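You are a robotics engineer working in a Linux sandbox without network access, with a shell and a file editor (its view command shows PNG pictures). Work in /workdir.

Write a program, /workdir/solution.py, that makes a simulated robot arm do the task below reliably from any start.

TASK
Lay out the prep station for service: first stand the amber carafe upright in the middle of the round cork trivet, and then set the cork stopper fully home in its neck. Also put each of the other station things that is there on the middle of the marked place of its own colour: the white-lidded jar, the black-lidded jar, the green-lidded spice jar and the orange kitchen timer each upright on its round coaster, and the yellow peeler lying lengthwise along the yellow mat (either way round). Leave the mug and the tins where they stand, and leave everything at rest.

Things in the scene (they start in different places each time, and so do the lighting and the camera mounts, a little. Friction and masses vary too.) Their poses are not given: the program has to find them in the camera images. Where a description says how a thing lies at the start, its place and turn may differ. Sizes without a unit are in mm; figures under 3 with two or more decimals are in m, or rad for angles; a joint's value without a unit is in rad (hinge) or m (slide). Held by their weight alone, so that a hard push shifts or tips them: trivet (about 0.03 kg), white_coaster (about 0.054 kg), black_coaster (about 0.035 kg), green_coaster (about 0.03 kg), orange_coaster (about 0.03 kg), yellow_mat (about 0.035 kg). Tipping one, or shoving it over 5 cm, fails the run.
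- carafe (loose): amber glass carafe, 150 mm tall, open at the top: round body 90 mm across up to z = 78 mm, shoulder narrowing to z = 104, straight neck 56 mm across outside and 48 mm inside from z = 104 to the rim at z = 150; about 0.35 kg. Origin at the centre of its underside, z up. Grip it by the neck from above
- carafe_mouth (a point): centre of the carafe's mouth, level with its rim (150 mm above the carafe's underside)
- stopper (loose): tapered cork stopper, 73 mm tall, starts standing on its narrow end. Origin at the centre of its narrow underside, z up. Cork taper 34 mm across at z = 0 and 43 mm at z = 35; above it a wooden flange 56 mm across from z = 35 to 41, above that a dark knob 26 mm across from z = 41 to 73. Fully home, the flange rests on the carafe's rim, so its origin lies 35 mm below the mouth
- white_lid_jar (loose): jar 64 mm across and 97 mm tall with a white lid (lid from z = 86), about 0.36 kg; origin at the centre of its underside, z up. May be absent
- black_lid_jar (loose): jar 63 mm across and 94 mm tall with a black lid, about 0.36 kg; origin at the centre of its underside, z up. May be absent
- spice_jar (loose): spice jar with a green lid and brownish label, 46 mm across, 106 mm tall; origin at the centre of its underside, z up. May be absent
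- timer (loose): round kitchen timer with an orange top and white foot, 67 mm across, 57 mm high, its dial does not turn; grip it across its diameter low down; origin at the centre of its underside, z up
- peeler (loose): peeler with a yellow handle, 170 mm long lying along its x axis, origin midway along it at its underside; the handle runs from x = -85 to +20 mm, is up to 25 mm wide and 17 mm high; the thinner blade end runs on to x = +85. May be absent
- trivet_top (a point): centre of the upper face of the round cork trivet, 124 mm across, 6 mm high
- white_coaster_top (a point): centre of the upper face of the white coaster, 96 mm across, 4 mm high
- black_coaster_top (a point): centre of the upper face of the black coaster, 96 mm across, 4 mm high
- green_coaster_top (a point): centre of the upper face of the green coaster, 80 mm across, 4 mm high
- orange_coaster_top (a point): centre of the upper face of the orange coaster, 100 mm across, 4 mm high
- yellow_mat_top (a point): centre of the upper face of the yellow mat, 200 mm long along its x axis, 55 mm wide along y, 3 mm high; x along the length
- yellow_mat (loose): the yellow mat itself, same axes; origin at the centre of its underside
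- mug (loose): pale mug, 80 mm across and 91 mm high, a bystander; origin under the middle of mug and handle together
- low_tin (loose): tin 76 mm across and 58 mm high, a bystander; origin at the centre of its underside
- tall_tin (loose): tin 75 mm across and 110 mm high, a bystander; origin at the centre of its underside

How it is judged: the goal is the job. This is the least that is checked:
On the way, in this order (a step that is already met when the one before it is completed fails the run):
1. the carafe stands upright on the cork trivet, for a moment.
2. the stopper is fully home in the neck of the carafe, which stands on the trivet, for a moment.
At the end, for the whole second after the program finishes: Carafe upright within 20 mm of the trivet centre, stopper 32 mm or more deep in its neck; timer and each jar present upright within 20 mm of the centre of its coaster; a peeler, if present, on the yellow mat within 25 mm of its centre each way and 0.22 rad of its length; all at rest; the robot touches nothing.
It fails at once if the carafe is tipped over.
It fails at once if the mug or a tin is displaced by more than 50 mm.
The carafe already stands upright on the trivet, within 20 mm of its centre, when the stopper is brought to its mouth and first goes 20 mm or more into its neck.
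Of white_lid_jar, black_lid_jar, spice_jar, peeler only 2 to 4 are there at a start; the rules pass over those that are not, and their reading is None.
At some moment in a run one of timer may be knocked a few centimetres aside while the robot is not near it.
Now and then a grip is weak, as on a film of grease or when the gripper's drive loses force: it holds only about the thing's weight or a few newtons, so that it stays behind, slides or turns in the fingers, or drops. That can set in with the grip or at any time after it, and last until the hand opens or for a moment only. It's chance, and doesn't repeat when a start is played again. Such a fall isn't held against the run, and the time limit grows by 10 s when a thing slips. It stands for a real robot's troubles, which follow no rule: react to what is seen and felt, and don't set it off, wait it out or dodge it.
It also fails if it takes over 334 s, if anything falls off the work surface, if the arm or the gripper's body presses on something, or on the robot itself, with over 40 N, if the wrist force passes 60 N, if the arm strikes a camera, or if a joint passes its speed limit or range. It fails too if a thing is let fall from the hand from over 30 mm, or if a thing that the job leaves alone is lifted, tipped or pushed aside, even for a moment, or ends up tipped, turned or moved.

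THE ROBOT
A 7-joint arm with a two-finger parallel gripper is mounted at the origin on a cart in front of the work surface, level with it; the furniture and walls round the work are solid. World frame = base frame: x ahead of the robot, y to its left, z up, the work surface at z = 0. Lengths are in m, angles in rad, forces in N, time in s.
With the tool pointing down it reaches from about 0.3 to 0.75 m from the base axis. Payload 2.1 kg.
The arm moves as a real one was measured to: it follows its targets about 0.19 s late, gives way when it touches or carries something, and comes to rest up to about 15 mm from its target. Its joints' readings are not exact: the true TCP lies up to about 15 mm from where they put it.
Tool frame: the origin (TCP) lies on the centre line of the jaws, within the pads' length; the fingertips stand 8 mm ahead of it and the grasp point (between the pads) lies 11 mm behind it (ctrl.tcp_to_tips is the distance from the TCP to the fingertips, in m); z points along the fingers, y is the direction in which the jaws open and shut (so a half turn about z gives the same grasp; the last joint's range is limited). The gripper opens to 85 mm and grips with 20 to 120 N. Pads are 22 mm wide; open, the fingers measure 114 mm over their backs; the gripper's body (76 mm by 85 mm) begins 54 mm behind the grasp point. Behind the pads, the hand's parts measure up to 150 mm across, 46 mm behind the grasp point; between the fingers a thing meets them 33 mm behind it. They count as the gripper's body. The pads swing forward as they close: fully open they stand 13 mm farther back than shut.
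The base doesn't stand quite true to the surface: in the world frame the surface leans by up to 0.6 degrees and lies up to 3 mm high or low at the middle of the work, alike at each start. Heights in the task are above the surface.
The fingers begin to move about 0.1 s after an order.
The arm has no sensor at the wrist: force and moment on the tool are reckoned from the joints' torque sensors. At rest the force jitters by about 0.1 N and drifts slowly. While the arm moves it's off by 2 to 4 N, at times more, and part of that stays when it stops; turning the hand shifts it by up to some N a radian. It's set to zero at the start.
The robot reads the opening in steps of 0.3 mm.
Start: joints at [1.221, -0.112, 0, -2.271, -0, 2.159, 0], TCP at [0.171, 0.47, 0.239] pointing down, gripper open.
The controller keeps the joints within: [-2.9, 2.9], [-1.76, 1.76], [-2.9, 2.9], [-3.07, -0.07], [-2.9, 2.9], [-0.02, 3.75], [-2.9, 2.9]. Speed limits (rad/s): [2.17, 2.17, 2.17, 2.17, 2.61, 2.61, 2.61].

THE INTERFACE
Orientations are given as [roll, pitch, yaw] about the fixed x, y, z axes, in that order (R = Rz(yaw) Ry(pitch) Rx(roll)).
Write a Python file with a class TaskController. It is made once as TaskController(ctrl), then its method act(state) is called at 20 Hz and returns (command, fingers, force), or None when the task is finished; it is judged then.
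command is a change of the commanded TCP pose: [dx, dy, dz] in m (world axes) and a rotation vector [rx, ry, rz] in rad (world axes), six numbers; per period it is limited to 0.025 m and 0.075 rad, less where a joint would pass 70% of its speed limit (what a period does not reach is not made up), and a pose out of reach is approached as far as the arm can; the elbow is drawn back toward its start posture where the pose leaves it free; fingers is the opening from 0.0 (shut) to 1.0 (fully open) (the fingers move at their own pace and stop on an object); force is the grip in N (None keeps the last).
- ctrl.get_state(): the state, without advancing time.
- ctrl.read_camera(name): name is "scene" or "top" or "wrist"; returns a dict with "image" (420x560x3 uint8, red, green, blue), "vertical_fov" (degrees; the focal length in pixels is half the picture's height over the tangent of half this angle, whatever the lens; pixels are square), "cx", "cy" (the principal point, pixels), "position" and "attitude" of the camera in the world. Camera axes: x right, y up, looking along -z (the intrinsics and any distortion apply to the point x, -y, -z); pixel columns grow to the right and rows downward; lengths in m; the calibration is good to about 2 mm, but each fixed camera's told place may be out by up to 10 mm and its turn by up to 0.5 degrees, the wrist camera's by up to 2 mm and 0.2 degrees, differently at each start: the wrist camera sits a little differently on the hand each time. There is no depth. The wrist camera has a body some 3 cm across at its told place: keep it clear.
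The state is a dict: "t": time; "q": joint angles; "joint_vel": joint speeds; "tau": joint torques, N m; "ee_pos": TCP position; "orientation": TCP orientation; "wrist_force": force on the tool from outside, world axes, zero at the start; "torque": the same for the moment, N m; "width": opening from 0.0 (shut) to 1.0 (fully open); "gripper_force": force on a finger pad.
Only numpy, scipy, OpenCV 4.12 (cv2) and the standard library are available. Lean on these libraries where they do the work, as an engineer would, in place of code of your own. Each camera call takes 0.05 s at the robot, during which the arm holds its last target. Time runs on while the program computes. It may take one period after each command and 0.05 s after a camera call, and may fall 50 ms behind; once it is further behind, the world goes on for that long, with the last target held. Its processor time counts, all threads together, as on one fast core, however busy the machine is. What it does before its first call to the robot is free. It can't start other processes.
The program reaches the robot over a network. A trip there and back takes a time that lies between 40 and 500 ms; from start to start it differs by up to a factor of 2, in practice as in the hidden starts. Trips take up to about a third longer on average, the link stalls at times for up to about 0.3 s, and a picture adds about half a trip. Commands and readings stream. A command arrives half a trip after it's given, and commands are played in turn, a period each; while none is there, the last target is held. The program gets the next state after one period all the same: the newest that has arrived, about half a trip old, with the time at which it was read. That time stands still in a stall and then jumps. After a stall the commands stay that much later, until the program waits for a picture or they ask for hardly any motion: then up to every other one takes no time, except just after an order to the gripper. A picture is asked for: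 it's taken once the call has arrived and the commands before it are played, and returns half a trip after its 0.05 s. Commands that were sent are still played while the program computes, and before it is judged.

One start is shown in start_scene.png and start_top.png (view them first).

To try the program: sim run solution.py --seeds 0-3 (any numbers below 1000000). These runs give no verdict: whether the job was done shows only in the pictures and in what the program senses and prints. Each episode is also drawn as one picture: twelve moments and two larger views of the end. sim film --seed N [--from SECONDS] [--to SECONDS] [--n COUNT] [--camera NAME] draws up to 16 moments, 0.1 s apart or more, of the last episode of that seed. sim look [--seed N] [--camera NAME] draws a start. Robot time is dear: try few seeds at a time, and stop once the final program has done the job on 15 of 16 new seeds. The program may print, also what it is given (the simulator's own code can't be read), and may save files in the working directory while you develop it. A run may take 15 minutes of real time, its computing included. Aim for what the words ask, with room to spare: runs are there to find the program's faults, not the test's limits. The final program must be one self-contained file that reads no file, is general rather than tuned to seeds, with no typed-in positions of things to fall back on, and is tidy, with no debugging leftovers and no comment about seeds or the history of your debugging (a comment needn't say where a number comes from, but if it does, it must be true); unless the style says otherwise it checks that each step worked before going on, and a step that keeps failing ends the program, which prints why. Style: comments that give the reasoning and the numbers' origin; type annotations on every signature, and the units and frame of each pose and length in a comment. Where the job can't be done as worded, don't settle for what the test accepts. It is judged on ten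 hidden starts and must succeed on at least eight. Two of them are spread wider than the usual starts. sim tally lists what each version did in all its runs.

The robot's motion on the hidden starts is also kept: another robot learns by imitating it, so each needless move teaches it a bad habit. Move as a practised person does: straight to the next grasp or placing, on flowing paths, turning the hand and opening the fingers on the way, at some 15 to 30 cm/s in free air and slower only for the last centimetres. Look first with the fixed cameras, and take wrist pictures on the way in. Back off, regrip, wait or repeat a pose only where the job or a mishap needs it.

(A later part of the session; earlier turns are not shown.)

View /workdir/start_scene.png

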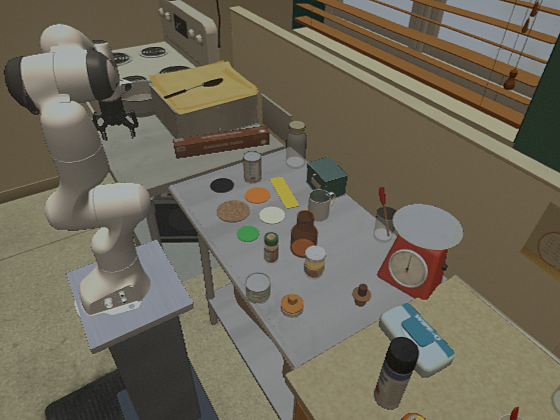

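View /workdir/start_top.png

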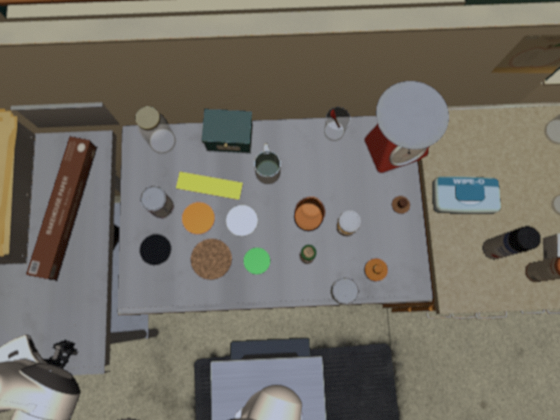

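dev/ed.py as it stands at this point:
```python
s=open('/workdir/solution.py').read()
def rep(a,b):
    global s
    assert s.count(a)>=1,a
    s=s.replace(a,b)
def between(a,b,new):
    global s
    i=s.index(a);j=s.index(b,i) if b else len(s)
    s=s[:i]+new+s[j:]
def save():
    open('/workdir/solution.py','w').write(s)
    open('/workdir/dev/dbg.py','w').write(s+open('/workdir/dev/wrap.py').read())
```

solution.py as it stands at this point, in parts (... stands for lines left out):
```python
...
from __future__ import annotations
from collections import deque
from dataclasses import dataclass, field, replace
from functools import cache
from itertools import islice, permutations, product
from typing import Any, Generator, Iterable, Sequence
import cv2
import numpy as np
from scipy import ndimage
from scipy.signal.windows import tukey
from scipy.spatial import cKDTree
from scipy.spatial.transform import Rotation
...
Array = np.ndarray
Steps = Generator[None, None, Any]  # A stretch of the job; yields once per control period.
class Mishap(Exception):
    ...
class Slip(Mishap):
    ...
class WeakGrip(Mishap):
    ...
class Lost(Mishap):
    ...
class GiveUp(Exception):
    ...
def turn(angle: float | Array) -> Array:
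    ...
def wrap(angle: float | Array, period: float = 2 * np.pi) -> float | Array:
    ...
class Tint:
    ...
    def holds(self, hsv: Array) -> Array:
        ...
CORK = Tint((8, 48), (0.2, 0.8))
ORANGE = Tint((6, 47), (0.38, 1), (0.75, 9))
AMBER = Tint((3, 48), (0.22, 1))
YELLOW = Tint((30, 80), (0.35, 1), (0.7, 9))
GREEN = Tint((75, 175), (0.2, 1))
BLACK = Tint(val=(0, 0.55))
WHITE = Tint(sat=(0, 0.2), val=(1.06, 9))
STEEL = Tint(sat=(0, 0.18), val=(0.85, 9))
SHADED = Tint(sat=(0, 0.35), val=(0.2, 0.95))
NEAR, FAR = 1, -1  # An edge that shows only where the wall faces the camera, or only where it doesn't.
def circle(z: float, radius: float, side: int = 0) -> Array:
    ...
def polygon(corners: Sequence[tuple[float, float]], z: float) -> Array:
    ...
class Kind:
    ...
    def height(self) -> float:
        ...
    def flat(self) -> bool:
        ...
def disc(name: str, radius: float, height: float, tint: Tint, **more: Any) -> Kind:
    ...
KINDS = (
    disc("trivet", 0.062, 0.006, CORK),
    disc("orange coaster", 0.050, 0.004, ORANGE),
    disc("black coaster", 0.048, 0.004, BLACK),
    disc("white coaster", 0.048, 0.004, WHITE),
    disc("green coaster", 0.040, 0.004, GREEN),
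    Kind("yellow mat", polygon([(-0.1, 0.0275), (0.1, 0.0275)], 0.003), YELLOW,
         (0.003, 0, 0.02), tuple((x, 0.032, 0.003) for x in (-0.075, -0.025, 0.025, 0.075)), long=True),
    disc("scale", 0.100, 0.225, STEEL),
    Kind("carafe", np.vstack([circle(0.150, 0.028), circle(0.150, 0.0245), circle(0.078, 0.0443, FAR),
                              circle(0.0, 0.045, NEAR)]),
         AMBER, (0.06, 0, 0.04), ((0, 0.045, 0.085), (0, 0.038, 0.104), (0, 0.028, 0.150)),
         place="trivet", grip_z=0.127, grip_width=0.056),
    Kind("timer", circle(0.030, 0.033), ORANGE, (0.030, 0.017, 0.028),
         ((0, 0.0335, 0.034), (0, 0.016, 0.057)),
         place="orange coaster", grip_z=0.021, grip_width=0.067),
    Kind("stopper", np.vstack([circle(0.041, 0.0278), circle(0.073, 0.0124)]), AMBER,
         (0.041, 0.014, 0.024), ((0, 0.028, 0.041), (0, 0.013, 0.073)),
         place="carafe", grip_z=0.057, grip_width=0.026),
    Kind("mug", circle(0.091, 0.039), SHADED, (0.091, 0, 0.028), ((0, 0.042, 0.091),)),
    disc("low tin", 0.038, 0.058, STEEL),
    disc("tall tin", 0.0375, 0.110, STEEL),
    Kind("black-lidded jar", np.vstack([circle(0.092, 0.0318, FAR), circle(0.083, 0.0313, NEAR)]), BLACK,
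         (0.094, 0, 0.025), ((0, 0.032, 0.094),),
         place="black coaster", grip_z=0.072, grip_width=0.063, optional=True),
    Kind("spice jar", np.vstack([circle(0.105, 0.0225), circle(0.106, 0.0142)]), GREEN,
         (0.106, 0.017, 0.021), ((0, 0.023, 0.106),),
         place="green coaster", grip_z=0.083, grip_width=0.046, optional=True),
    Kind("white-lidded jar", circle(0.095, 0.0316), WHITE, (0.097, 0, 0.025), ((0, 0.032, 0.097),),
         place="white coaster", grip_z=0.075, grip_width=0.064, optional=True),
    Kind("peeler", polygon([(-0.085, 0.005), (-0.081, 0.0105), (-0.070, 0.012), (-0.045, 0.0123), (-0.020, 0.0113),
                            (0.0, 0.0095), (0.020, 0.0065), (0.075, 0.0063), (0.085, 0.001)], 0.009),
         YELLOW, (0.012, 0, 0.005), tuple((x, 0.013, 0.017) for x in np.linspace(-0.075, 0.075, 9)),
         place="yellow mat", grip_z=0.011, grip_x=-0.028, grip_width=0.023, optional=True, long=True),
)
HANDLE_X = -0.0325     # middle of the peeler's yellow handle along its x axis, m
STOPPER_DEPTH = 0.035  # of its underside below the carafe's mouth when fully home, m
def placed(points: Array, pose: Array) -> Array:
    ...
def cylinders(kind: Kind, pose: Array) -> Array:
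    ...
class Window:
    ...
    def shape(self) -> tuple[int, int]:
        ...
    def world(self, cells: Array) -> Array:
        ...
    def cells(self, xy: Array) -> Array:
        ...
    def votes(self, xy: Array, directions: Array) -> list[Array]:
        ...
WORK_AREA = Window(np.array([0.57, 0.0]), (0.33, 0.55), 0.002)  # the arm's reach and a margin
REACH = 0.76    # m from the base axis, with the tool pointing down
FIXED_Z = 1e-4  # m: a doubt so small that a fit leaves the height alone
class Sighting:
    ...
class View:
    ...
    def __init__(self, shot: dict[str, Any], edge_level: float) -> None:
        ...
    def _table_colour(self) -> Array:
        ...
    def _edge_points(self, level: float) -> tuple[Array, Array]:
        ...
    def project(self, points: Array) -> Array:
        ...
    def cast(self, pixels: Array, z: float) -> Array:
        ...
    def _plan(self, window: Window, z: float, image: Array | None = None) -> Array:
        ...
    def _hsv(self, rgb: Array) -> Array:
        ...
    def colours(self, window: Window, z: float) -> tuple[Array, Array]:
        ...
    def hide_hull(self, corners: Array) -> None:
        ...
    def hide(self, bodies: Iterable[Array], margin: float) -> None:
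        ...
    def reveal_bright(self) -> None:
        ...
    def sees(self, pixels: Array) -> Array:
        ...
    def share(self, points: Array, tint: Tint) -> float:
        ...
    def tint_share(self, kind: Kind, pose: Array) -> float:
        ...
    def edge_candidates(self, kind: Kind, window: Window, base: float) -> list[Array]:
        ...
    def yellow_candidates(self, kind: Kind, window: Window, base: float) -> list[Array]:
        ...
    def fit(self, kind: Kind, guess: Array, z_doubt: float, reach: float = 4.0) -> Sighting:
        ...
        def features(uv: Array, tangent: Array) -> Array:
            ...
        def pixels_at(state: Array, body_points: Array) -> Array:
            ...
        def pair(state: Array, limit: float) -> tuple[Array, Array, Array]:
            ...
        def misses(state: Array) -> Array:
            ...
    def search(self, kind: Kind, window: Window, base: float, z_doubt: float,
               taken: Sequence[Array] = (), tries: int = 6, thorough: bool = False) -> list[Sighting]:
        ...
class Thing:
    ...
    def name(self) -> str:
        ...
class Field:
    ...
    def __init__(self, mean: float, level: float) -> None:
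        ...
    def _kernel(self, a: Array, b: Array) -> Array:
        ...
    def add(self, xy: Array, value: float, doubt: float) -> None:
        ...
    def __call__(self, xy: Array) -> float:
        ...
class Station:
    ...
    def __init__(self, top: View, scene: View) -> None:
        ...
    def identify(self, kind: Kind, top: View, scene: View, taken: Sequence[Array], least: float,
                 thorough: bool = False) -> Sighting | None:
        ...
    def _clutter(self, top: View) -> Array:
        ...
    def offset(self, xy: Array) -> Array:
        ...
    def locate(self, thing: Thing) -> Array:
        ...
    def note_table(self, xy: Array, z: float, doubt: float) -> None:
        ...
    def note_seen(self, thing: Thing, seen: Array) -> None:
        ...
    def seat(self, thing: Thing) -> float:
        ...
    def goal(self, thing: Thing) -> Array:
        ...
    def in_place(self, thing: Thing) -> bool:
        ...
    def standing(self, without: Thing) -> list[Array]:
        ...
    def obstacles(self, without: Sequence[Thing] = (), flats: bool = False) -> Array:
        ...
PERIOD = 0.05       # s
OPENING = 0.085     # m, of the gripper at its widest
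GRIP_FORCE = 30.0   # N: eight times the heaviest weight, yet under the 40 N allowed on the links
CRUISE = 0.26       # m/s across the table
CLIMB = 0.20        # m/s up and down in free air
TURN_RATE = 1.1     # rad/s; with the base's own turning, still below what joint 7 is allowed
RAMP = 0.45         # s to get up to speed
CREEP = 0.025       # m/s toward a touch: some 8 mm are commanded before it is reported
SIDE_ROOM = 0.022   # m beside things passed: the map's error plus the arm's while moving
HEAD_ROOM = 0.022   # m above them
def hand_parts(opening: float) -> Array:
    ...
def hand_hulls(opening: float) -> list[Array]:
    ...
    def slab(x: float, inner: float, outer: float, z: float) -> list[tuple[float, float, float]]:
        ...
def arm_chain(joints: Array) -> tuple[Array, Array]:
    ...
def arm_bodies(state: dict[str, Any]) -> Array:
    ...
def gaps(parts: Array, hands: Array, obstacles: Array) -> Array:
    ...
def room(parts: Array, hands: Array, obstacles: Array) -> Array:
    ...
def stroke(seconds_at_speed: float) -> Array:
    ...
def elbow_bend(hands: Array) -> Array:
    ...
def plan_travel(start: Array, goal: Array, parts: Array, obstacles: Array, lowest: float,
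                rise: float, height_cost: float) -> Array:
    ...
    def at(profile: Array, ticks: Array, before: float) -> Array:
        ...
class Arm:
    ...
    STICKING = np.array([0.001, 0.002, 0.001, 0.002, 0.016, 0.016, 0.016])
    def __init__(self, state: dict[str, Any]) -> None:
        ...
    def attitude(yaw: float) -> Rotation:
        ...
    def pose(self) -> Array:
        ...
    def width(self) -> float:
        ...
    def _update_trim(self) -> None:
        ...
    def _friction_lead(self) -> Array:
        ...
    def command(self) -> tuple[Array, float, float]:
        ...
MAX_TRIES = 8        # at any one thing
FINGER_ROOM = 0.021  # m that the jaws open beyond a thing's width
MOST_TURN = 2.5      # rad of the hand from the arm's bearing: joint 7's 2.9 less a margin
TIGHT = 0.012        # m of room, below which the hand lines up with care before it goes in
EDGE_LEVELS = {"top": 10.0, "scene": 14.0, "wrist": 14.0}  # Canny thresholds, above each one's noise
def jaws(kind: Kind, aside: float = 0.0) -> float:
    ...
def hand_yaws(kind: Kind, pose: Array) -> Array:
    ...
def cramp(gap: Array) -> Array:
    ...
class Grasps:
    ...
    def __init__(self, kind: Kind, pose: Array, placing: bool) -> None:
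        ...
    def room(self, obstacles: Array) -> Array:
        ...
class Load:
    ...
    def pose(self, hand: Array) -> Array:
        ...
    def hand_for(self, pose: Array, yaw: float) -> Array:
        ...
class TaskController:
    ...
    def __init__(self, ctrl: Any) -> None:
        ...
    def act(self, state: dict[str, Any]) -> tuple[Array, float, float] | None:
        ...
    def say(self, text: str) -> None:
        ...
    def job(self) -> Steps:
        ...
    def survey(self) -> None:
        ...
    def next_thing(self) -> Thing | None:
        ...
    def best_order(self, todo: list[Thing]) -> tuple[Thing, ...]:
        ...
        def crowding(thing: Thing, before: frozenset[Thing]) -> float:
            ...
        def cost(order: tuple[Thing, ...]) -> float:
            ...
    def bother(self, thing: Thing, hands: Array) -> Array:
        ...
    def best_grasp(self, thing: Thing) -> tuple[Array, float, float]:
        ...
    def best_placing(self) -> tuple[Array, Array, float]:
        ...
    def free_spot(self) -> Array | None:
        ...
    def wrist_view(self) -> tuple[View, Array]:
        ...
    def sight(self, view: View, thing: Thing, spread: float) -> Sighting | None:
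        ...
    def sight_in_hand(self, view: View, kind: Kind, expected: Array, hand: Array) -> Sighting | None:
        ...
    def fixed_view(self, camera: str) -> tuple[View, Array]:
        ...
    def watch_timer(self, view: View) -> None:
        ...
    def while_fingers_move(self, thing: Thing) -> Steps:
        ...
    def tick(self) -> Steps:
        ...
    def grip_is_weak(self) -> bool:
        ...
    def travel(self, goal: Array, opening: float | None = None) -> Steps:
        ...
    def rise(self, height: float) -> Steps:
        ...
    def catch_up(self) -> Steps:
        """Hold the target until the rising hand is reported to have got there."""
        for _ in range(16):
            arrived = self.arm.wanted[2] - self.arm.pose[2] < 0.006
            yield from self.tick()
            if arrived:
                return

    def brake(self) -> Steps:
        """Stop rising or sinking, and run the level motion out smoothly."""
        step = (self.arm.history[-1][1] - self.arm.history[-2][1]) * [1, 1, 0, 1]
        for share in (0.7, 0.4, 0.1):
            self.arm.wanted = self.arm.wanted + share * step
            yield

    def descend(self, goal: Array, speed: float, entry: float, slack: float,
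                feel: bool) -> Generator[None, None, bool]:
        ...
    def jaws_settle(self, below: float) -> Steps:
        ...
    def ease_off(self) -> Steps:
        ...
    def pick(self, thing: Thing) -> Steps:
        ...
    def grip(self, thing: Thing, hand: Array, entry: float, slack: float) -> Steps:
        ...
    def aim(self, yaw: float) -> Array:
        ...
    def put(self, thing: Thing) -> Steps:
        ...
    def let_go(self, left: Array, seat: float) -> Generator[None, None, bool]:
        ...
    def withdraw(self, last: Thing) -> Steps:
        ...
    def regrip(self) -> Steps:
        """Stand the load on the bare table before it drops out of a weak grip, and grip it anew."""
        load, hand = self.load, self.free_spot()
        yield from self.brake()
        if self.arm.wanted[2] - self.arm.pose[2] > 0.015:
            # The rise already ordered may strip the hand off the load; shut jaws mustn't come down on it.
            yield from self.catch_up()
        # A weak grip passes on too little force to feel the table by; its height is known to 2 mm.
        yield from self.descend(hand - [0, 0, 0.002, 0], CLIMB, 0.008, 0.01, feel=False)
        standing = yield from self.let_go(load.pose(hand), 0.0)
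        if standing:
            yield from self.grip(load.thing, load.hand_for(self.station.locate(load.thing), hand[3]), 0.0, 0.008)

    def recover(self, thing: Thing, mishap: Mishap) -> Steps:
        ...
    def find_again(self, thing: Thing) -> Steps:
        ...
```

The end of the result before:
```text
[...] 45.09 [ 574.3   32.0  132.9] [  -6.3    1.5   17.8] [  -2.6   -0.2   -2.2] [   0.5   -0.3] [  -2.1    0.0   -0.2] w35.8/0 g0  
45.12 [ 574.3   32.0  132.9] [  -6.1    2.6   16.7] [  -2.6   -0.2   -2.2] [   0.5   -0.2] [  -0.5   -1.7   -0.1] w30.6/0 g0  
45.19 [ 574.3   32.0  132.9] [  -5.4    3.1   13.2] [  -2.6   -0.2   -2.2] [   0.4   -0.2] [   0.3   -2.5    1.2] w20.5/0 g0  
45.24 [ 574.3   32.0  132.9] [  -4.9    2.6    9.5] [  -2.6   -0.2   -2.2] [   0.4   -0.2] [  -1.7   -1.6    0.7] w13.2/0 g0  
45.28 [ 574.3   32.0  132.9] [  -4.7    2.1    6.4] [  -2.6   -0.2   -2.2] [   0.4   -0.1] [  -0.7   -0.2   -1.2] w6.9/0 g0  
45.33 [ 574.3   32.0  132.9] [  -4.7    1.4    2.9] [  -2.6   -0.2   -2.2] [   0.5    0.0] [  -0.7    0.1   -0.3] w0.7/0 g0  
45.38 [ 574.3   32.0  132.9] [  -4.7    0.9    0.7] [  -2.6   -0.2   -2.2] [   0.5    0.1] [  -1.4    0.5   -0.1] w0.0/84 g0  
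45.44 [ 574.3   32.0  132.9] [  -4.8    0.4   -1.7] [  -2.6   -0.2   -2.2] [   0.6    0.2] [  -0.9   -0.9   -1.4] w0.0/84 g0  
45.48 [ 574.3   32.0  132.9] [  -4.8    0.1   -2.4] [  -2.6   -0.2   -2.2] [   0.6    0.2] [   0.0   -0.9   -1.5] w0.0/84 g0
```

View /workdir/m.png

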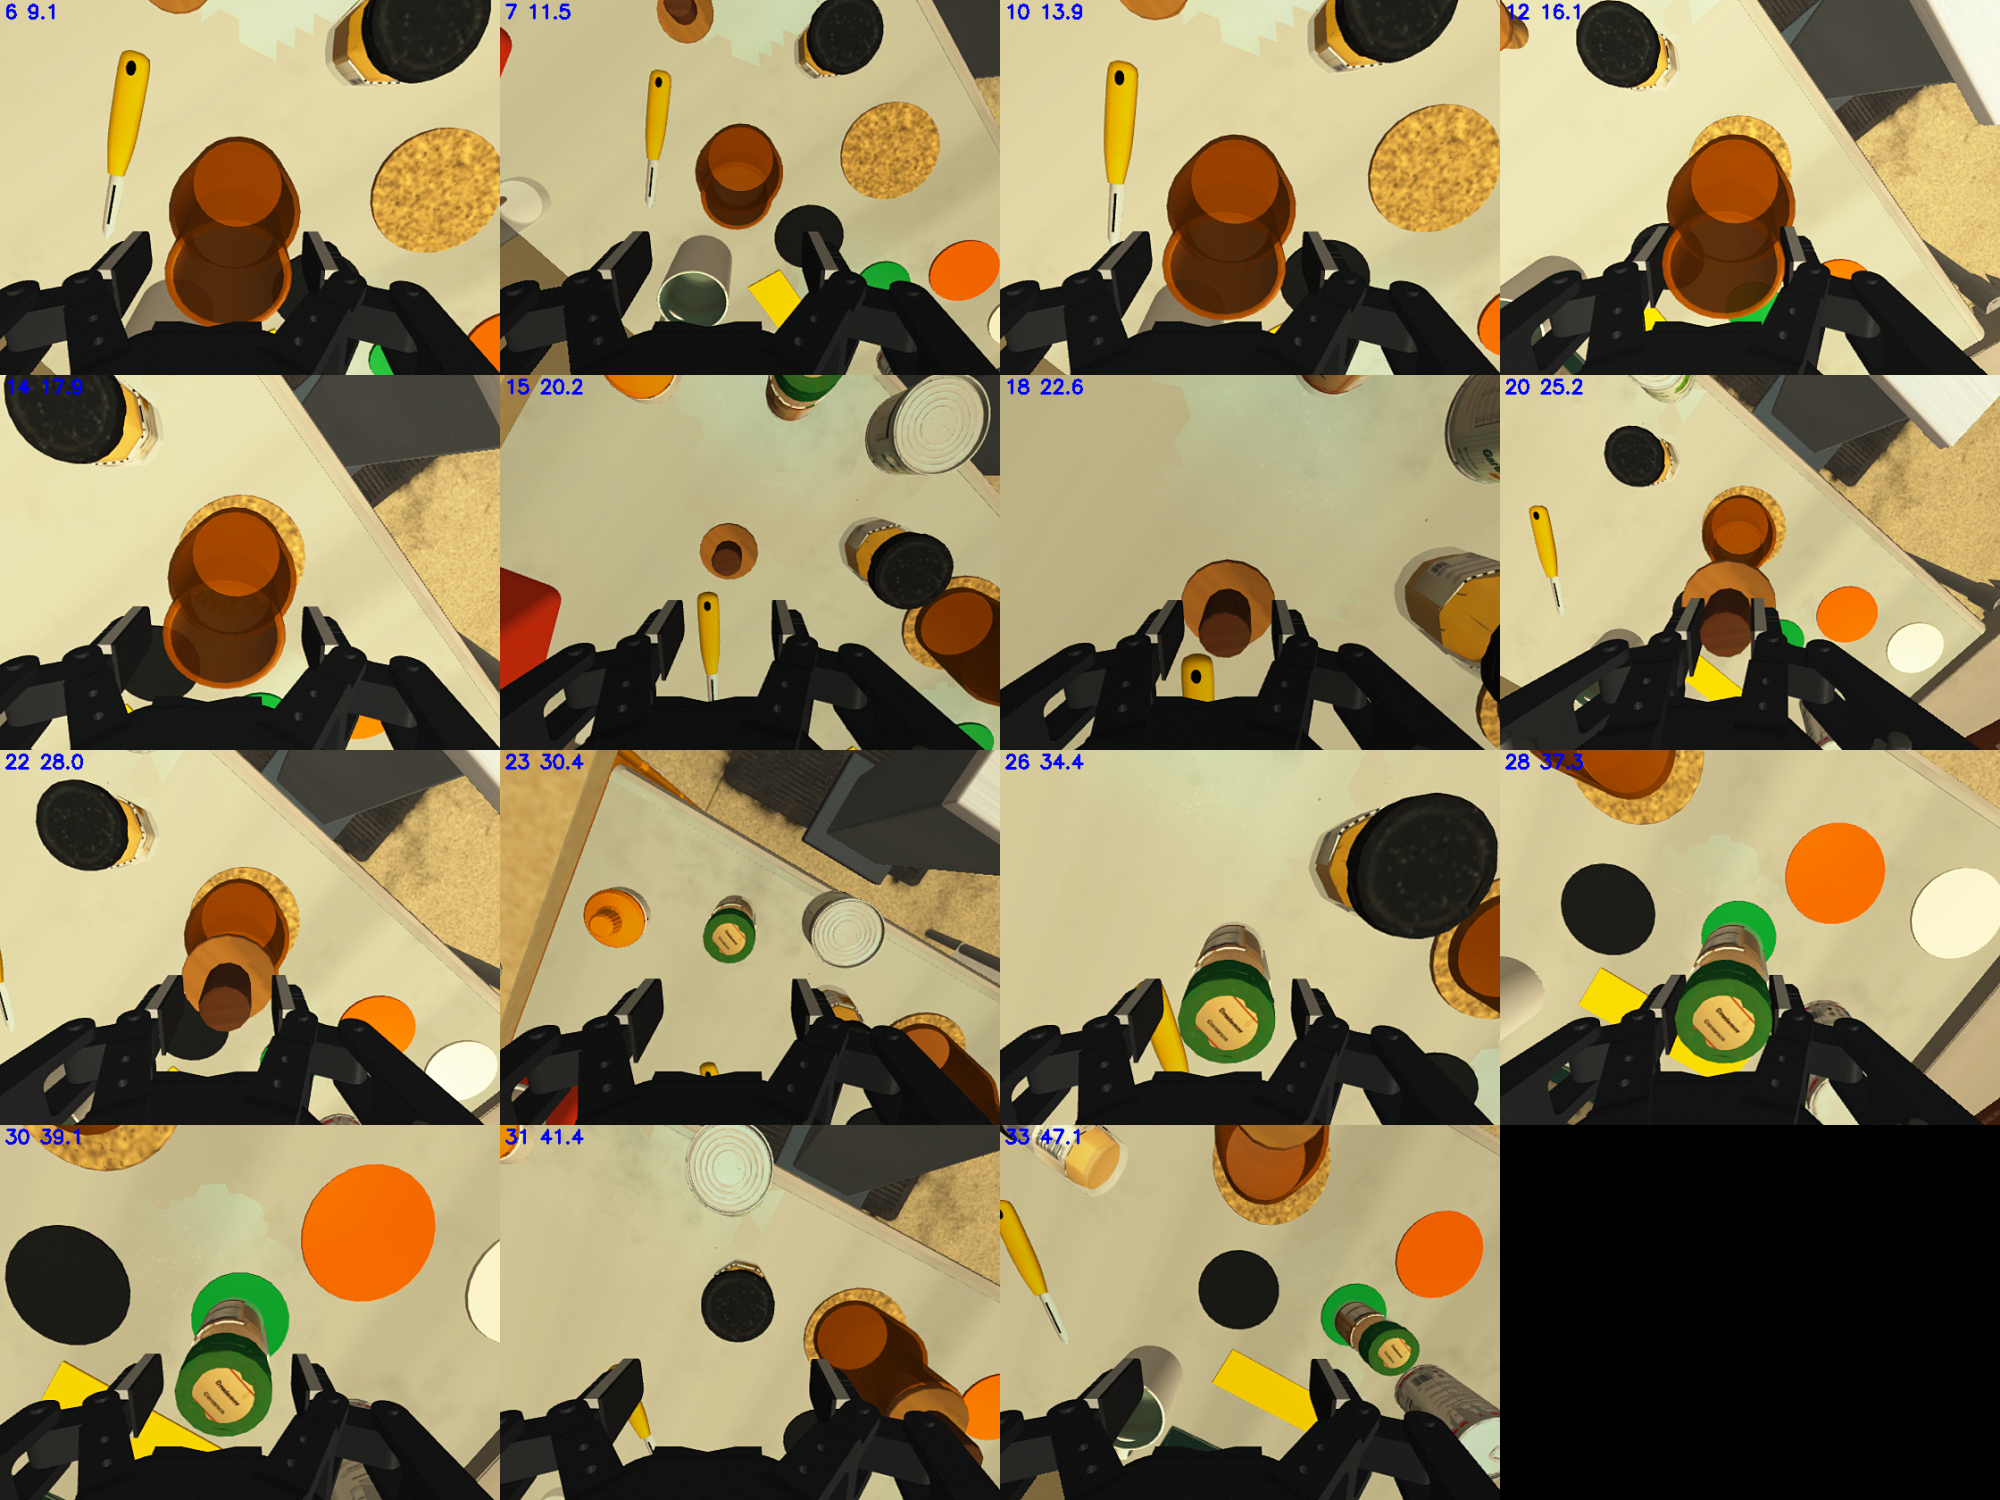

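```bash
cd /workdir/dev; python3 - <<'E'
from ed import *
between('''        """Hold the target until the rising''','''    def brake(self)''','''        """Hold the target until the rising hand is reported to have got there, but for its sag."""
        there = 0
        for _ in range(16):
            there += self.arm.wanted[2] - self.arm.pose[2] < 0.012
            if there > 3:
                return
            yield from self.tick()

''')
rep("standing = yield from self.let_go(load.pose(hand), 0.0)","standing = yield from self.let_go(load.pose(np.r_[self.arm.pose[:2], hand[2:]]), 0.0)")
save()
E
cd ..; sed -n '/^# -* the job/,$p' solution.py | head -420
```

```bash
cd /workdir; sed -n '/# ---- the steps/,$p' solution.py
```

```text
# --------------------------------------------------------------------------------------- the job

MAX_TRIES = 8        # at any one thing
FINGER_ROOM = 0.021  # m that the jaws open beyond a thing's width
MOST_TURN = 2.5      # rad of the hand from the arm's bearing: joint 7's 2.9 less a margin
TIGHT = 0.012        # m of room, below which the hand lines up with care before it goes in
EDGE_LEVELS = {"top": 10.0, "scene": 14.0, "wrist": 14.0}  # Canny thresholds, above each one's noise


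def jaws(kind: Kind, aside: float = 0.0) -> float:
    """The opening (m) with which to come down on the thing, `aside` (m) off its middle, or let it go."""
    return min(kind.grip_width + FINGER_ROOM + 2 * abs(aside), OPENING)


def hand_yaws(kind: Kind, pose: Array) -> Array:
    """The yaws (rad) within joint 7's range at which the hand can hold a thing at `pose`."""
    bearing = np.arctan2(pose[1], pose[0])
    turns = wrap(pose[3] - bearing + np.array([0, np.pi])) if kind.long else np.linspace(-2.1, 2.1, 43)
    return bearing + turns[np.abs(turns) < MOST_TURN]


def cramp(gap: Array) -> Array:
    """What too little room (m) costs, in radians of turning: 2 for each cm under 28 mm, 8 under 8 mm."""
    return 200 * np.maximum(0.028 - gap, 0) + 600 * np.maximum(0.008 - gap, 0)


class Grasps:
    """The ways to grip a thing at `pose` or, if `placing`, to hold it while it is set down there.

    A round thing leaves the hand's yaw free.  The peeler doesn't, and lies so low that the links
    may meet a neighbour.  So it may be gripped anywhere along its handle, and with the jaws wider
    and off centre: in closing they slide it over, away from the neighbour.
    """

    def __init__(self, kind: Kind, pose: Array, placing: bool) -> None:
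        alongs = kind.grip_x + 0.011 * np.arange(-3, 4) if kind.long else [0.0]  # short of its rounded end
        asides = np.linspace(-0.016, 0.016, 5) if kind.long and not placing else [0.0]
        ways = (1, -1) if kind.long and placing else (1,)  # It may lie either way round on the mat.
        along, aside, way, yaw = np.transpose(list(product(alongs, asides, ways, hand_yaws(kind, pose))))
        self.grips = np.c_[along, aside, np.full(len(yaw), kind.grip_z)]  # the TCP, thing's frame, m
        self.hands = np.c_[placed(np.c_[along * way, self.grips[:, 1:]], pose), yaw]  # m and rad
        self.parts = np.array([hand_parts(jaws(kind, a)) for a in aside])
        self.awkward = 24 * np.abs(along - kind.grip_x) + 80 * np.abs(aside)  # a cost, as for cramp()

    def room(self, obstacles: Array) -> Array:
        """For each, the hand's least gap (m) to these cylinders."""
        return room(self.parts, self.hands, obstacles)


@dataclass
class Load:
    """The thing in the hand."""
    thing: Thing
    hang: Array   # its pose relative to the hand's at yaw 0, m and rad
    width: float  # the opening when it was gripped, m
    origin: Array | None  # the hand's pose at the grip, until `hang` has been measured

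    def pose(self, hand: Array) -> Array:
        """Its pose with the hand at the pose `hand` (m, rad)."""
        return np.r_[placed(self.hang[:3], hand), hand[3] + self.hang[3]]

    def hand_for(self, pose: Array, yaw: float) -> Array:
        """The hand pose, at this yaw, that brings the thing to `pose`."""
        return np.r_[pose[:3] - placed(self.hang[:3], np.r_[0, 0, 0, yaw]), yaw]


class TaskController:
    """Runs the job as one generator, which sets the arm's wanted pose and yields each period."""

    def __init__(self, ctrl: Any) -> None:
        self.ctrl = ctrl
        self.arm: Arm | None = None
        self.station: Station | None = None
        self.load: Load | None = None
        self.tcp_in_camera = np.zeros(3)  # wrist camera's frame, m
        self.tool_in_camera = Rotation.identity()
        self.steps = self.job()

    def act(self, state: dict[str, Any]) -> tuple[Array, float, float] | None:
        self.arm = self.arm or Arm(state)
        self.arm.state = state
        try:
            next(self.steps)
        except StopIteration:
            return None
        return self.arm.command()

    def say(self, text: str) -> None:
        print(f"{self.arm.state['t']:6.1f} s  {text}")

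    # ---- the order of work

    def job(self) -> Steps:
        """Pick and put until all is in place; after a mishap, look and try again."""
        try:
            self.survey()
            thing = self.next_thing()
            while thing is not None:
                thing.tries += 1
                if thing.tries > MAX_TRIES:
                    raise GiveUp(f"the {thing.name} is still not in place after {MAX_TRIES} tries")
                try:
                    if self.load is None:
                        yield from self.pick(thing)
                    if self.load is not None:
                        yield from self.put(thing)
                except Mishap as mishap:
                    self.say(f"{thing.name}: {mishap}")
                    yield from self.recover(thing, mishap)
                if self.load is None and all(t.done for t in self.station.things.values() if t.kind.place):
                    yield from self.withdraw(thing)
                thing = thing if self.load else self.next_thing()
            self.say("the station is laid out")
        except GiveUp as reason:
            self.say(f"giving up: {reason}")

    def survey(self) -> None:
        """Map the station with the fixed cameras; the arm starts out of their way."""
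        shots = {name: self.ctrl.read_camera(name) for name in ("top", "scene", "wrist")}
        # The arm is still, so this is the moment to learn where the wrist camera is told to sit.
        tool = Rotation.from_euler("xyz", self.arm.state["orientation"])
        camera = Rotation.from_euler("xyz", shots["wrist"]["attitude"])
        self.tcp_in_camera = camera.inv().apply(self.arm.state["ee_pos"] - shots["wrist"]["position"])
        self.tool_in_camera = camera.inv() * tool
        self.station = Station(*(View(shots[name], EDGE_LEVELS[name]) for name in ("top", "scene")))
        self.say("to be placed: " + ", ".join(t.name for t in self.station.things.values() if t.kind.place))

    def next_thing(self) -> Thing | None:
        """The carafe, then the stopper, then the rest."""
        things = self.station.things
        todo = [t for t in things.values() if t.kind.place and not t.done]
        if not todo:
            return None
        firsts = [things[name] for name in ("carafe", "stopper") if not things[name].done]
        choice = firsts[0] if firsts else self.best_order(todo)[0]
        # Something knocked or dropped onto its place must be taken off first.
        goal = cylinders(choice.kind, self.station.goal(choice))
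        for other in todo:
            there = gaps(goal, np.zeros((1, 4)), cylinders(other.kind, self.station.locate(other))).min() < 0.004
            if there and other is not choice and other not in firsts:
                return other
        return choice

    def best_order(self, todo: list[Thing]) -> tuple[Thing, ...]:
        """The order that leaves the hand most room on the shortest way."""
        spots = {(t, done): self.station.goal(t) if done else self.station.locate(t)
                 for t in todo for done in (False, True)}
        grasps = {(t, done): Grasps(t.kind, pose, placing=done) for (t, done), pose in spots.items()}
        fixed = self.station.obstacles(without=todo)
        rooms = {}  # (thing, at its goal?, other thing or None, that at its goal?) -> room for each grasp
        for (thing, done), ways in grasps.items():
            rooms[thing, done, None, False] = ways.room(fixed)
            for (other, other_done), other_pose in spots.items():
                rooms[thing, done, other, other_done] = ways.room(cylinders(other.kind, other_pose))

        @cache
        def crowding(thing: Thing, before: frozenset[Thing]) -> float:
            """The detour (m) that it would be worth to have all the room for picking and putting it."""
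            total = 0.0
            for done in (False, True):
                gap = np.min([rooms[thing, done, None, False]]
                             + [rooms[thing, done, t, t in before] for t in todo if t is not thing], axis=0)
                total += 0.15 * np.min(cramp(gap + 0.008) + grasps[thing, done].awkward)
            return total

        def cost(order: tuple[Thing, ...]) -> float:
            """In metres of empty travel.  The timer, liable to be knocked, is best done late."""
            starts = [self.arm.wanted] + [spots[t, True] for t in order[:-1]]
            return sum(np.hypot(*(spots[t, False] - start)[:2]) + crowding(t, frozenset(order[:i]))
                       + 0.4 * (t.name == "timer") * (len(order) - i)
                       for i, (t, start) in enumerate(zip(order, starts)))

        return min(permutations(todo), key=cost)

    # ---- choosing how to hold the hand

    def bother(self, thing: Thing, hands: Array) -> Array:
        """The cost, as for cramp(), of each hand pose for the thing: the turning it takes, how far it
        is from the middle of joint 7's range, and how like it is to one where the way was barred."""
        from_bearing = hands[:, 3] - np.arctan2(hands[:, 1], hands[:, 0])
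        cost = np.abs(hands[:, 3] - self.arm.wanted[3]) + 0.4 * from_bearing ** 2
        for barred in thing.barred:
            off = hands - barred
            cost += 8 * np.exp(-(np.hypot(*off[:, :2].T) / 0.012) ** 2 - (wrap(off[:, 3], np.pi) / 0.5) ** 2)
        return cost

    def best_grasp(self, thing: Thing) -> tuple[Array, float, float]:
        """The TCP's spot (thing's frame, m), the hand's yaw (rad) and the room (m) of the best grasp."""
        station, obstacles = self.station, self.station.obstacles([thing])
        here = Grasps(thing.kind, station.locate(thing), placing=False)
        gap = here.room(obstacles)
        cost = cramp(gap) + here.awkward + self.bother(thing, here.hands)
        if thing.kind.long:  # Where it is gripped also settles where the hand will be at the mat.
            there = Grasps(thing.kind, station.goal(thing), placing=True)
            same_grip = here.grips[:, :1] == there.grips[:, 0]
            cost += np.where(same_grip, cramp(there.room(obstacles)), np.inf).min(axis=1)
        best = cost.argmin()
        return here.grips[best], here.hands[best, 3], gap[best]

    def best_placing(self) -> tuple[Array, Array, float]:
        """The best hand pose (m, rad) in which to set the load down, its shift (m) and its room (m).

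        The shift is from the middle of the place.  Only the peeler, and only where the hand would
        not fit otherwise, is laid a little across from it, though still wholly on the mat.
        """
        station, thing = self.station, self.load.thing
        goal = station.goal(thing)
        acrosses = np.linspace(-0.012, 0.012, 5) if thing.kind.long else [0.0]
        across, yaws = np.transpose(list(product(acrosses, hand_yaws(thing.kind, goal))))
        shifts = np.outer(across, [-np.sin(goal[3]), np.cos(goal[3]), 0, 0])
        hands = np.array([self.load.hand_for(goal, yaw) for yaw in yaws]) + shifts
        gap = room(hand_parts(jaws(thing.kind)), hands, station.obstacles([thing, station.things[thing.kind.place]]))
        best = np.argmin(cramp(gap) + 400 * np.abs(across) + self.bother(thing, hands))
        return hands[best], shifts[best], gap[best]

    def free_spot(self) -> Array | None:
        """The nearest hand pose (m, rad) that sets the load down on bare table, if there is one close by."""
        load, station, now = self.load, self.station, self.arm.wanted
        shifts = np.array(sorted(product(np.linspace(-0.03, 0.03, 5), repeat=2), key=np.linalg.norm))
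        level = station.offset(now[:2])[2] - load.hang[2]
        hands = np.c_[now[:2] + shifts, np.tile([level, now[3]], (len(shifts), 1))]
        bare = gaps(cylinders(load.thing.kind, load.hang), hands, station.obstacles([load.thing], flats=True))
        clear = room(hand_parts(jaws(load.thing.kind)), hands, station.obstacles([load.thing]))
        on_table = (hands[:, 0] > 0.36) & (np.abs(hands[:, 1]) < 0.46)
        free = hands[(bare.min(axis=(1, 2)) > 0.012) & (clear > 0.012) & on_table]
        return free[0] if len(free) else None

    # ---- looking

    def wrist_view(self) -> tuple[View, Array]:
        """A wrist picture with the hand masked out, and the hand's pose when it was taken."""
        view = View(self.ctrl.read_camera("wrist"), EDGE_LEVELS["wrist"])
        tool = view.attitude * self.tool_in_camera
        tcp = view.eye + view.attitude.apply(self.tcp_in_camera)
        for piece in hand_hulls(self.load.width if self.load else self.arm.opening):
            view.hide_hull(tcp + tool.apply(piece * [1, -1, -1]))
        view.reveal_bright()  # The hand is black; the rest is beside it, or held in front of it.
        return view, np.r_[tcp, self.arm.wanted[3] + wrap(tool.as_euler("xyz")[2] - self.arm.wanted[3])]

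    def sight(self, view: View, thing: Thing, spread: float) -> Sighting | None:
        """The thing in a wrist picture, within `spread` (m) of where the map has it."""
        kind, guess = thing.kind, self.station.locate(thing)
        z_doubt = 0.001 if kind.long or kind.flat else 0.004  # A low thing's size says little of its height.
        window = Window(guess[:2], (spread, spread), 0.0015 if spread < 0.05 else 0.002)
        found = view.search(kind, window, guess[2], z_doubt, tries=4 if kind.long else 2)
        if kind.long and not any(s.support > 0.65 for s in found):  # One over the other, the yellows merge.
            if kind.flat:
                found = [view.fit(kind, guess, z_doubt, reach=14.0)]
            else:
                found = view.search(kind, replace(window, step=0.0025), guess[2], z_doubt, tries=4, thorough=True)
        return next((s for s in found if s.support > 0.5 and s.support * s.in_view > 0.12
                     and np.hypot(*(s.pose - guess)[:2]) < 1.5 * spread), None)

    def sight_in_hand(self, view: View, kind: Kind, expected: Array, hand: Array) -> Sighting | None:
        """The thing between the fingers of the hand at the pose `hand`: at the pose `expected`, or near it."""
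        moves = [(0, 0, 0), (-0.005, 0, 0), (0.005, 0, 0)]  # slid along the pads and up (m), pivoted (rad)
        if kind.long:
            moves += [(0, 0, side * pivot) for pivot in (0.1, 0.2, 0.3, 0.4) for side in (1, -1)]
        else:
            moves += [(0, up, 0) for up in (-0.006, 0.006, -0.013, 0.013, -0.02)]
        best = None
        for along, up, pivot in moves:
            xy = hand[:2] + turn(pivot) @ (expected - hand)[:2] + turn(hand[3]) @ [along, 0]
            start = np.r_[xy, expected[2:] + [up, pivot]]
            sighting = view.fit(kind, start, 0.001 if kind.long else 0.008, reach=10.0)
            if best is None or sighting.support > best.support + 0.05:
                best = sighting
            if best.support > 0.7:
                break
        return best if best.support > 0.45 else None

    def fixed_view(self, camera: str) -> tuple[View, Array]:
        """A fixed camera's picture with the arm masked out, and its poses minus the map's."""
        view = View(self.ctrl.read_camera(camera), EDGE_LEVELS[camera])
        view.hide(arm_bodies(self.arm.state), 0.0)
        return view, self.station.scene_shift * (camera == "scene")

    def watch_timer(self, view: View) -> None:
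        """See in a top picture whether the timer has been knocked, unless it is hidden."""
        station, timer = self.station, self.station.things["timer"]
        found = [view.fit(timer.kind, timer.pose, FIXED_Z)]
        if found[0].in_view < 0.6 or found[0].support < 0.75:
            window = Window(timer.pose[:2], (0.09, 0.09), 0.002)
            found = view.search(timer.kind, window, 0.0, FIXED_Z, station.standing(timer), tries=2)
        if not found or found[0].in_view < 0.6 or found[0].support < 0.75:
            return
        moved = np.hypot(*(found[0].pose - timer.pose)[:2])
        if moved > 0.009:
            self.say(f"the timer has been knocked {1000 * moved:.0f} mm aside")
            timer.pose, timer.fix = found[0].pose, None
            timer.done = station.in_place(timer)

    def while_fingers_move(self, thing: Thing) -> Steps:
        """The fingers' delay leaves time for a look at the timer, unless that is what they hold."""
        yield
        if thing.name == "timer":
            yield
            yield
        else:
            self.watch_timer(self.fixed_view("top")[0])

    # ---- moving

    def tick(self) -> Steps:
        """One period; a load that has left the fingers shows as the jaws closing up."""
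        yield
        if self.load and self.arm.width < self.load.width - 0.006:
            raise Slip("it slipped in the fingers")

    def grip_is_weak(self) -> bool:
        """A sound grip never read more than 1 N below the order."""
        return self.arm.state["gripper_force"] < 0.85 * GRIP_FORCE

    def travel(self, goal: Array, opening: float | None = None) -> Steps:
        """Go over to the hand pose `goal`, setting the jaws to `opening` (m) once they are clear."""
        arm, load = self.arm, self.load
        parts = hand_parts(max(arm.opening, opening) if opening else load.width)
        table = self.station.offset(arm.wanted[:2])[2]
        if load:
            parts = np.vstack([parts, cylinders(load.thing.kind, load.hang)])
            # Carried things go round rather than over others: lower, and less to fall on.
            path = plan_travel(arm.wanted, goal, parts, self.station.obstacles([load.thing]),
                               table + 0.035 - load.hang[2], rise=0.035, height_cost=10.0)
        else:
            path = plan_travel(arm.wanted, goal, parts, self.station.obstacles(), table + 0.07, 0.0, 2.0)
        start = arm.wanted
        arm.touching = arm.trimming = False
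        for pose in path:
            arm.wanted = pose
            if opening and np.hypot(*(pose - start)[:2]) > min(0.08, np.hypot(*(goal - start)[:2]) / 2):
                arm.opening = opening
            yield from self.tick()
            far = np.hypot(*(goal - pose)[:2]) > 0.06  # Nearer the goal, going on is the quickest way down.
            if load and far and self.grip_is_weak() and self.free_spot() is not None:
                raise WeakGrip("the grip has gone weak")
        arm.opening = opening or arm.opening

    def rise(self, height: float) -> Steps:
        """Go straight up by `height` (m), if that is more than nothing."""
        start = self.arm.wanted
        self.arm.touching = self.arm.trimming = False
        for u in stroke(height / CLIMB) if height > 0 else ():
            self.arm.wanted = start + [0, 0, u * height, 0]
            yield from self.tick()

    def catch_up(self) -> Steps:
        """Hold the target until the rising hand is reported to have got there, but for its sag."""
        there = 0
        for _ in range(16):
            there += self.arm.wanted[2] - self.arm.pose[2] < 0.012
            if there > 3:
                return
            yield from self.tick()

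    def brake(self) -> Steps:
        """Stop rising or sinking, and run the level motion out smoothly."""
        step = (self.arm.history[-1][1] - self.arm.history[-2][1]) * [1, 1, 0, 1]
        for share in (0.7, 0.4, 0.1):
            self.arm.wanted = self.arm.wanted + share * step
            yield

    def descend(self, goal: Array, speed: float, entry: float, slack: float,
                feel: bool) -> Generator[None, None, bool]:
        """Come down on the hand pose `goal` at `speed` (m/s); True if something was touched.

        From `entry` (m) above the goal there is only `slack` (m) to either side, so it holds back
        there until it has lined up.  With `feel` it creeps on past the goal until it touches.
        """
        arm = self.arm
        arm.trimming, arm.touching = True, False
        start = arm.wanted.copy()
        line_up = stroke(0.05 + max(np.hypot(*(goal - start)[:2]) / 0.2, abs(goal[3] - start[3]) / TURN_RATE))
        forces, pace, waited, before = [], 0.5 * speed, 0, arm.state
        bottom = goal[2] - (0.005 if feel else 0.0)
        for n in range(240):
            above = arm.wanted[2] - goal[2]
            aside = np.hypot(*(arm.error + (goal - arm.wanted)[:2]))
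            if aside > slack and above > entry - 0.003 and n < 40:
                limit = np.sqrt(2 * 0.6 * max(above - entry, 0))  # braking at 0.6 m/s^2
            else:
                limit = np.sqrt(CREEP ** 2 + 2 * 0.35 * max(above - (0.005 if feel else 0.002), 0))
            pace = min(pace + 0.6 * PERIOD, speed, limit)
            z = max(arm.wanted[2] - pace * PERIOD, bottom)
            arm.wanted = start + (goal - start) * line_up[min(n, len(line_up) - 1)]
            arm.wanted[2] = z
            yield from self.tick()
            if arm.state["t"] == before["t"]:
                continue  # The link has stalled: no news.
            sinking = (before["ee_pos"][2] - arm.pose[2]) / (arm.state["t"] - before["t"])
            before = arm.state
            height = arm.pose[2] - goal[2]
            arm.touching = feel and height < 0.01
            # The force is off by a few N while the arm moves, so judge by its rise, and by the stop.
            forces.append(arm.state["wrist_force"][2])
            push = min(forces[-2:]) - np.median(forces[:14])
            if len(forces) > 4 and (push > 9.0 or push > (2.5 if arm.touching else 4.5) and sinking < 0.012):
                arm.touching = True
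                return True
            waited = waited + 1 if arm.wanted[2] <= bottom else 0
            if not feel and waited and (height < 0.009 and aside < 0.007 or waited > 16):
                return False
            if feel and waited > 5:
                if bottom < goal[2] - 0.01 or self.grip_is_weak():  # The hand would only slide down it.
                    return False
                bottom = goal[2] - 0.025  # The arm gives some 2 mm a newton, so this presses gently.
        return False

    def jaws_settle(self, below: float) -> Steps:
        """Wait until the closing jaws, having passed the opening `below` (m), have come to a stop."""
        for _ in range(25):
            before = self.arm.state
            yield
            still = (before["width"] - self.arm.state["width"]) * OPENING < 0.0007
            if self.arm.state["t"] > before["t"] and still and self.arm.width < below:
                return

    def ease_off(self) -> Steps:
        """Stop pressing: bring the wanted height back to where the touch held the hand."""
        excess = self.arm.pose[2] - self.arm.wanted[2]
        for _ in range(2):
```

```text
    # ---- the steps

    def pick(self, thing: Thing) -> Steps:
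        """Grip the thing, unless a close look shows that it is in place already."""
        station, kind = self.station, thing.kind
        expected = station.locate(thing)
        spot, yaw, gap = self.best_grasp(thing)
        # Look from high enough to see all of it and to line up before the fingers get there.
        hover = max(kind.height + 0.055, 0.11, 2 * thing.spread)
        yield from self.travel(np.r_[placed(spot, expected)[:2], expected[2] + hover, yaw], jaws(kind, spot[1]))
        view, _ = self.wrist_view()
        sighting = self.sight(view, thing, thing.spread)
        if sighting is None:
            sighting, thing.surveyed = self.sight(view, thing, 0.11), False
        if sighting is None:
            raise Lost("it is not where it was last seen")
        if thing.surveyed and not kind.long:
            station.note_table(sighting.pose[:2], sighting.pose[2] - thing.pose[2], 0.005)
        station.note_seen(thing, sighting.pose)
        thing.spread, thing.done = Thing.spread, station.in_place(thing)
        if thing.done:
            return
        if thing.name == "carafe" and station.things["stopper"].done:
            raise GiveUp("the stoppered carafe has been shifted, and can't be gripped from above")
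        seen = station.locate(thing)
        turned = wrap(seen[3] - expected[3])
        yaw += turned
        if np.hypot(*(seen - expected)[:2]) > 0.03 or abs(turned) > 0.3:
            # It has been moved: what stands round it, and how to hold the hand, must be weighed anew.
            spot, yaw, gap = self.best_grasp(thing)
            above = np.r_[placed(spot, seen)[:2], seen[2] + kind.height + 0.04, yaw]
            yield from self.travel(above, jaws(kind, spot[1]))
        entry, slack = (kind.height - kind.grip_z + 0.006, 0.008) if gap > TIGHT else (0.05, 0.003)
        yield from self.grip(thing, np.r_[placed(spot, seen), yaw], entry, slack)

    def grip(self, thing: Thing, hand: Array, entry: float, slack: float) -> Steps:
        """Come down to the pose `hand` (see descend()), close the jaws and check that they hold the thing."""
        arm, kind, seen = self.arm, thing.kind, self.station.locate(thing)
        touched = yield from self.descend(hand, 0.16, entry, slack, feel=False)
        if touched:
            yield from self.ease_off()
            if arm.pose[2] - hand[2] > 0.009:
                thing.barred.append(hand)
                raise Mishap("the hand met something on the way down")
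        arm.opening, arm.touching = 0.0, True
        yield from self.while_fingers_move(thing)
        yield from self.jaws_settle(jaws(kind) - 0.004)
        if abs(arm.width - kind.grip_width) > 0.008:
            raise Mishap(f"the jaws closed to {1000 * arm.width:.0f} mm, not on it")
        # The jaws centre it between them, so only its offset along the pads remains.
        hang = np.r_[(turn(-hand[3]) @ (seen - arm.pose)[:2])[0], 0, seen[2] - arm.pose[2], 0]
        if kind.long:
            # Pushed over near the handle's end, the peeler was seen to swing by up to 0.2 rad.
            along, aside = turn(-seen[3]) @ (hand - seen)[:2]
            swing = 300 * aside * min(along - kind.grip_x, 0)
            hang = np.r_[turn(swing) @ hang[:2], hang[2], wrap(seen[3] - hand[3]) + swing]
        self.load = Load(thing, hang, arm.width, arm.pose)

    def aim(self, yaw: float) -> Array:
        """The hand pose, near this yaw (rad), that sets the load down on its place.

        One wrist picture shows both, so the camera's own error all but cancels.
        """
        station, load = self.station, self.load
        thing, kind, place = load.thing, load.thing.kind, self.station.things[load.thing.kind.place]
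        view, now = self.wrist_view()
        held = self.sight_in_hand(view, kind, load.pose(now), now)
        if held is not None:
            hang = np.r_[turn(-now[3]) @ (held.pose - now)[:2], (held.pose - now)[2:] * [1, kind.long]]
            if load.origin is not None and abs(hang[2] - load.hang[2]) < 0.007 and not kind.long:
                # It hasn't slid, so how deep it sits tells how high the table was under it.
                station.note_table(load.origin, load.origin[2] + hang[2] - thing.pose[2], 0.002)
            load.hang, load.origin = hang, None
        view.hide(cylinders(kind, load.pose(now)), 0.002)
        sighting = self.sight(view, place, 0.022) or self.sight(view, place, 0.06)
        if sighting is not None and place.kind.flat:
            station.note_seen(place, sighting.pose)
        elif sighting is not None and sighting.support > 0.65:
            # The stopper hides much of the carafe's mouth, which showed whole when the carafe was
            # let go.  The two looks count alike, unless this one plainly shows that it has moved.
            known = station.locate(place)
            moved = sighting.support > 0.8 and np.hypot(*(sighting.pose - known)[:2]) > 0.006
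            station.note_seen(place, sighting.pose if moved else (sighting.pose + known) / 2)
        goal = station.goal(thing)
        yaw += wrap(goal[3] - load.hang[3] - yaw, np.pi) if kind.long else 0.0
        return load.hand_for(goal, yaw)

    def put(self, thing: Thing) -> Steps:
        """Carry the load to its place, set it down by touch and let go."""
        arm, station, kind, load = self.arm, self.station, thing.kind, self.load
        goal = station.goal(thing)
        hand, shift, gap = self.best_placing()
        # As for descend(), and `hover` (m), the height from which to look.  A coaster is forgiving,
        # but the stopper's tip has only 7 mm of play in the mouth.
        if thing.name == "stopper":
            hover, speed, entry, slack = STOPPER_DEPTH + 0.05, 0.08, STOPPER_DEPTH + 0.005, 0.0035
        else:
            hover, speed, entry, slack = 0.053, 0.13, *((0.008, 0.008) if gap > TIGHT else (0.03, 0.003))
        try:
            yield from self.travel(hand + [0, 0, hover, 0])
        except WeakGrip as weak:
            self.say(f"{thing.name}: {weak}; setting it down to grip it anew")
            yield from self.regrip()
            return
        hand = self.aim(hand[3]) + shift
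        if station.things[kind.place].fix is None:  # Lower down, more of the place shows round the load.
            yield from self.descend(hand + [0, 0, hover - 0.033, 0], speed, 0.0, 1.0, feel=False)
            hand = self.aim(hand[3]) + shift
        touched = yield from self.descend(hand, speed, entry, slack, feel=True)
        early, left = arm.pose[2] - hand[2], load.pose(arm.pose)
        yield from self.ease_off()
        if early > 0.012:
            thing.barred.append(hand)
            raise Mishap(f"it met something {1000 * early:.0f} mm above its place")
        if touched and abs(early) < 0.007 and load.origin is None:
            station.note_table(goal, left[2] - station.seat(thing), 0.002)
        seen = yield from self.let_go(left, station.seat(thing))
        thing.done = seen and station.in_place(thing)
        self.say(f"the {thing.name} is in place" if thing.done else f"the {thing.name} needs another look")

    def let_go(self, left: Array, seat: float) -> Generator[None, None, bool]:
        """Open the jaws on the load, set down at the pose `left` and `seat` (m) above the table.

        True if a wrist picture then shows it standing between them.
        """
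        thing = self.load.thing
        self.load, self.arm.opening = None, jaws(thing.kind)
        yield from self.while_fingers_move(thing)
        yield
        view, now = self.wrist_view()
        check = self.sight_in_hand(view, thing.kind, left, now)
        thing.pose[2] = seat
        self.station.note_seen(thing, left if check is None else check.pose)
        return check is not None

    def withdraw(self, last: Thing) -> Steps:
        """Lift the hand clear of the last thing, and check the others with the fixed cameras."""
        clear = self.station.locate(last)[2] + last.kind.height + 0.05
        yield from self.rise(clear - self.arm.wanted[2])
        views = [self.fixed_view(camera) for camera in ("top", "scene")]
        if last.name != "timer":
            self.watch_timer(views[0][0])
        for thing in self.station.things.values():
            if thing.done and not thing.checked and thing is not last:
                fits = [view.fit(thing.kind, thing.pose + shift, FIXED_Z) for view, shift in views]
                shown = [s for s in fits if s.in_view > 0.6]
                # Only the timer gets knocked, so the others may be trusted where the arm hides them.
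                if not any(s.support > 0.5 for s in shown) and (len(shown) == 2 or thing.name == "timer"):
                    self.say(f"the {thing.name} needs a closer look")
                    thing.done, thing.checked = False, True

    # ---- mishaps

    def regrip(self) -> Steps:
        """Stand the load on the bare table before it drops out of a weak grip, and grip it anew."""
        load, hand = self.load, self.free_spot()
        yield from self.brake()
        if self.arm.wanted[2] - self.arm.pose[2] > 0.015:
            # The rise already ordered may strip the hand off the load; shut jaws mustn't come down on it.
            yield from self.catch_up()
        # A weak grip passes on too little force to feel the table by; its height is known to 2 mm.
        yield from self.descend(hand - [0, 0, 0.002, 0], CLIMB, 0.008, 0.01, feel=False)
        standing = yield from self.let_go(load.pose(np.r_[self.arm.pose[:2], hand[2:]]), 0.0)
        if standing:
            yield from self.grip(load.thing, load.hand_for(self.station.locate(load.thing), hand[3]), 0.0, 0.008)

    def recover(self, thing: Thing, mishap: Mishap) -> Steps:
        """Get ready for another try at the thing."""
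        arm, station = self.arm, self.station
        if isinstance(mishap, Slip):
            load, self.load = self.load, None
            fell_at = load.pose(arm.pose)
            yield from self.brake()
            # Get clear of its top before opening: the shut fingers may even be in the carafe's neck.
            clear = station.offset(fell_at[:2])[2] + thing.kind.height + 0.025
            yield from self.rise(clear - arm.wanted[2])
            yield from self.catch_up()
            yield from self.jaws_settle(OPENING)
            if arm.width > 0.004:  # The jaws have caught it again, nearer its top.
                load.hang[2] = max(-thing.kind.height, load.hang[2] - 0.015)
                self.load = replace(load, width=arm.width, origin=None)
                return
            over_place = np.hypot(*(fell_at - station.goal(thing))[:2]) < 0.02
            thing.pose[2], thing.spread = station.seat(thing) * over_place, 0.09
            station.note_seen(thing, np.r_[fell_at[:2], thing.pose[2], fell_at[3]])
        elif isinstance(mishap, Lost):
            yield from self.find_again(thing)
        if self.load is None:
            arm.opening = max(arm.opening, jaws(thing.kind))
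            for _ in range(3):  # Let the fingers begin to open before the hand moves.
                yield

    def find_again(self, thing: Thing) -> Steps:
        """Search the whole table with the fixed cameras, if need be with the arm swung aside."""
        for aside in (False, True):
            if aside:
                bearing = np.arctan2(self.arm.wanted[1], self.arm.wanted[0])
                bearing += 0.8 if bearing < 0.3 else -0.8
                out_of_sight = np.r_[turn(bearing) @ [0.42, 0], 0.26, bearing]  # hand pose, folded in and high
                yield from self.travel(out_of_sight, self.arm.opening)
            views = [self.fixed_view(camera)[0] for camera in ("top", "scene")]
            sighting = self.station.identify(thing.kind, *views, self.station.standing(thing), 0.7, thorough=True)
            if sighting is not None and sighting.in_view > 0.7:
                thing.pose, thing.fix = sighting.pose, None
                return
        raise GiveUp(f"the {thing.name} is nowhere to be seen standing; it may have fallen over")
```

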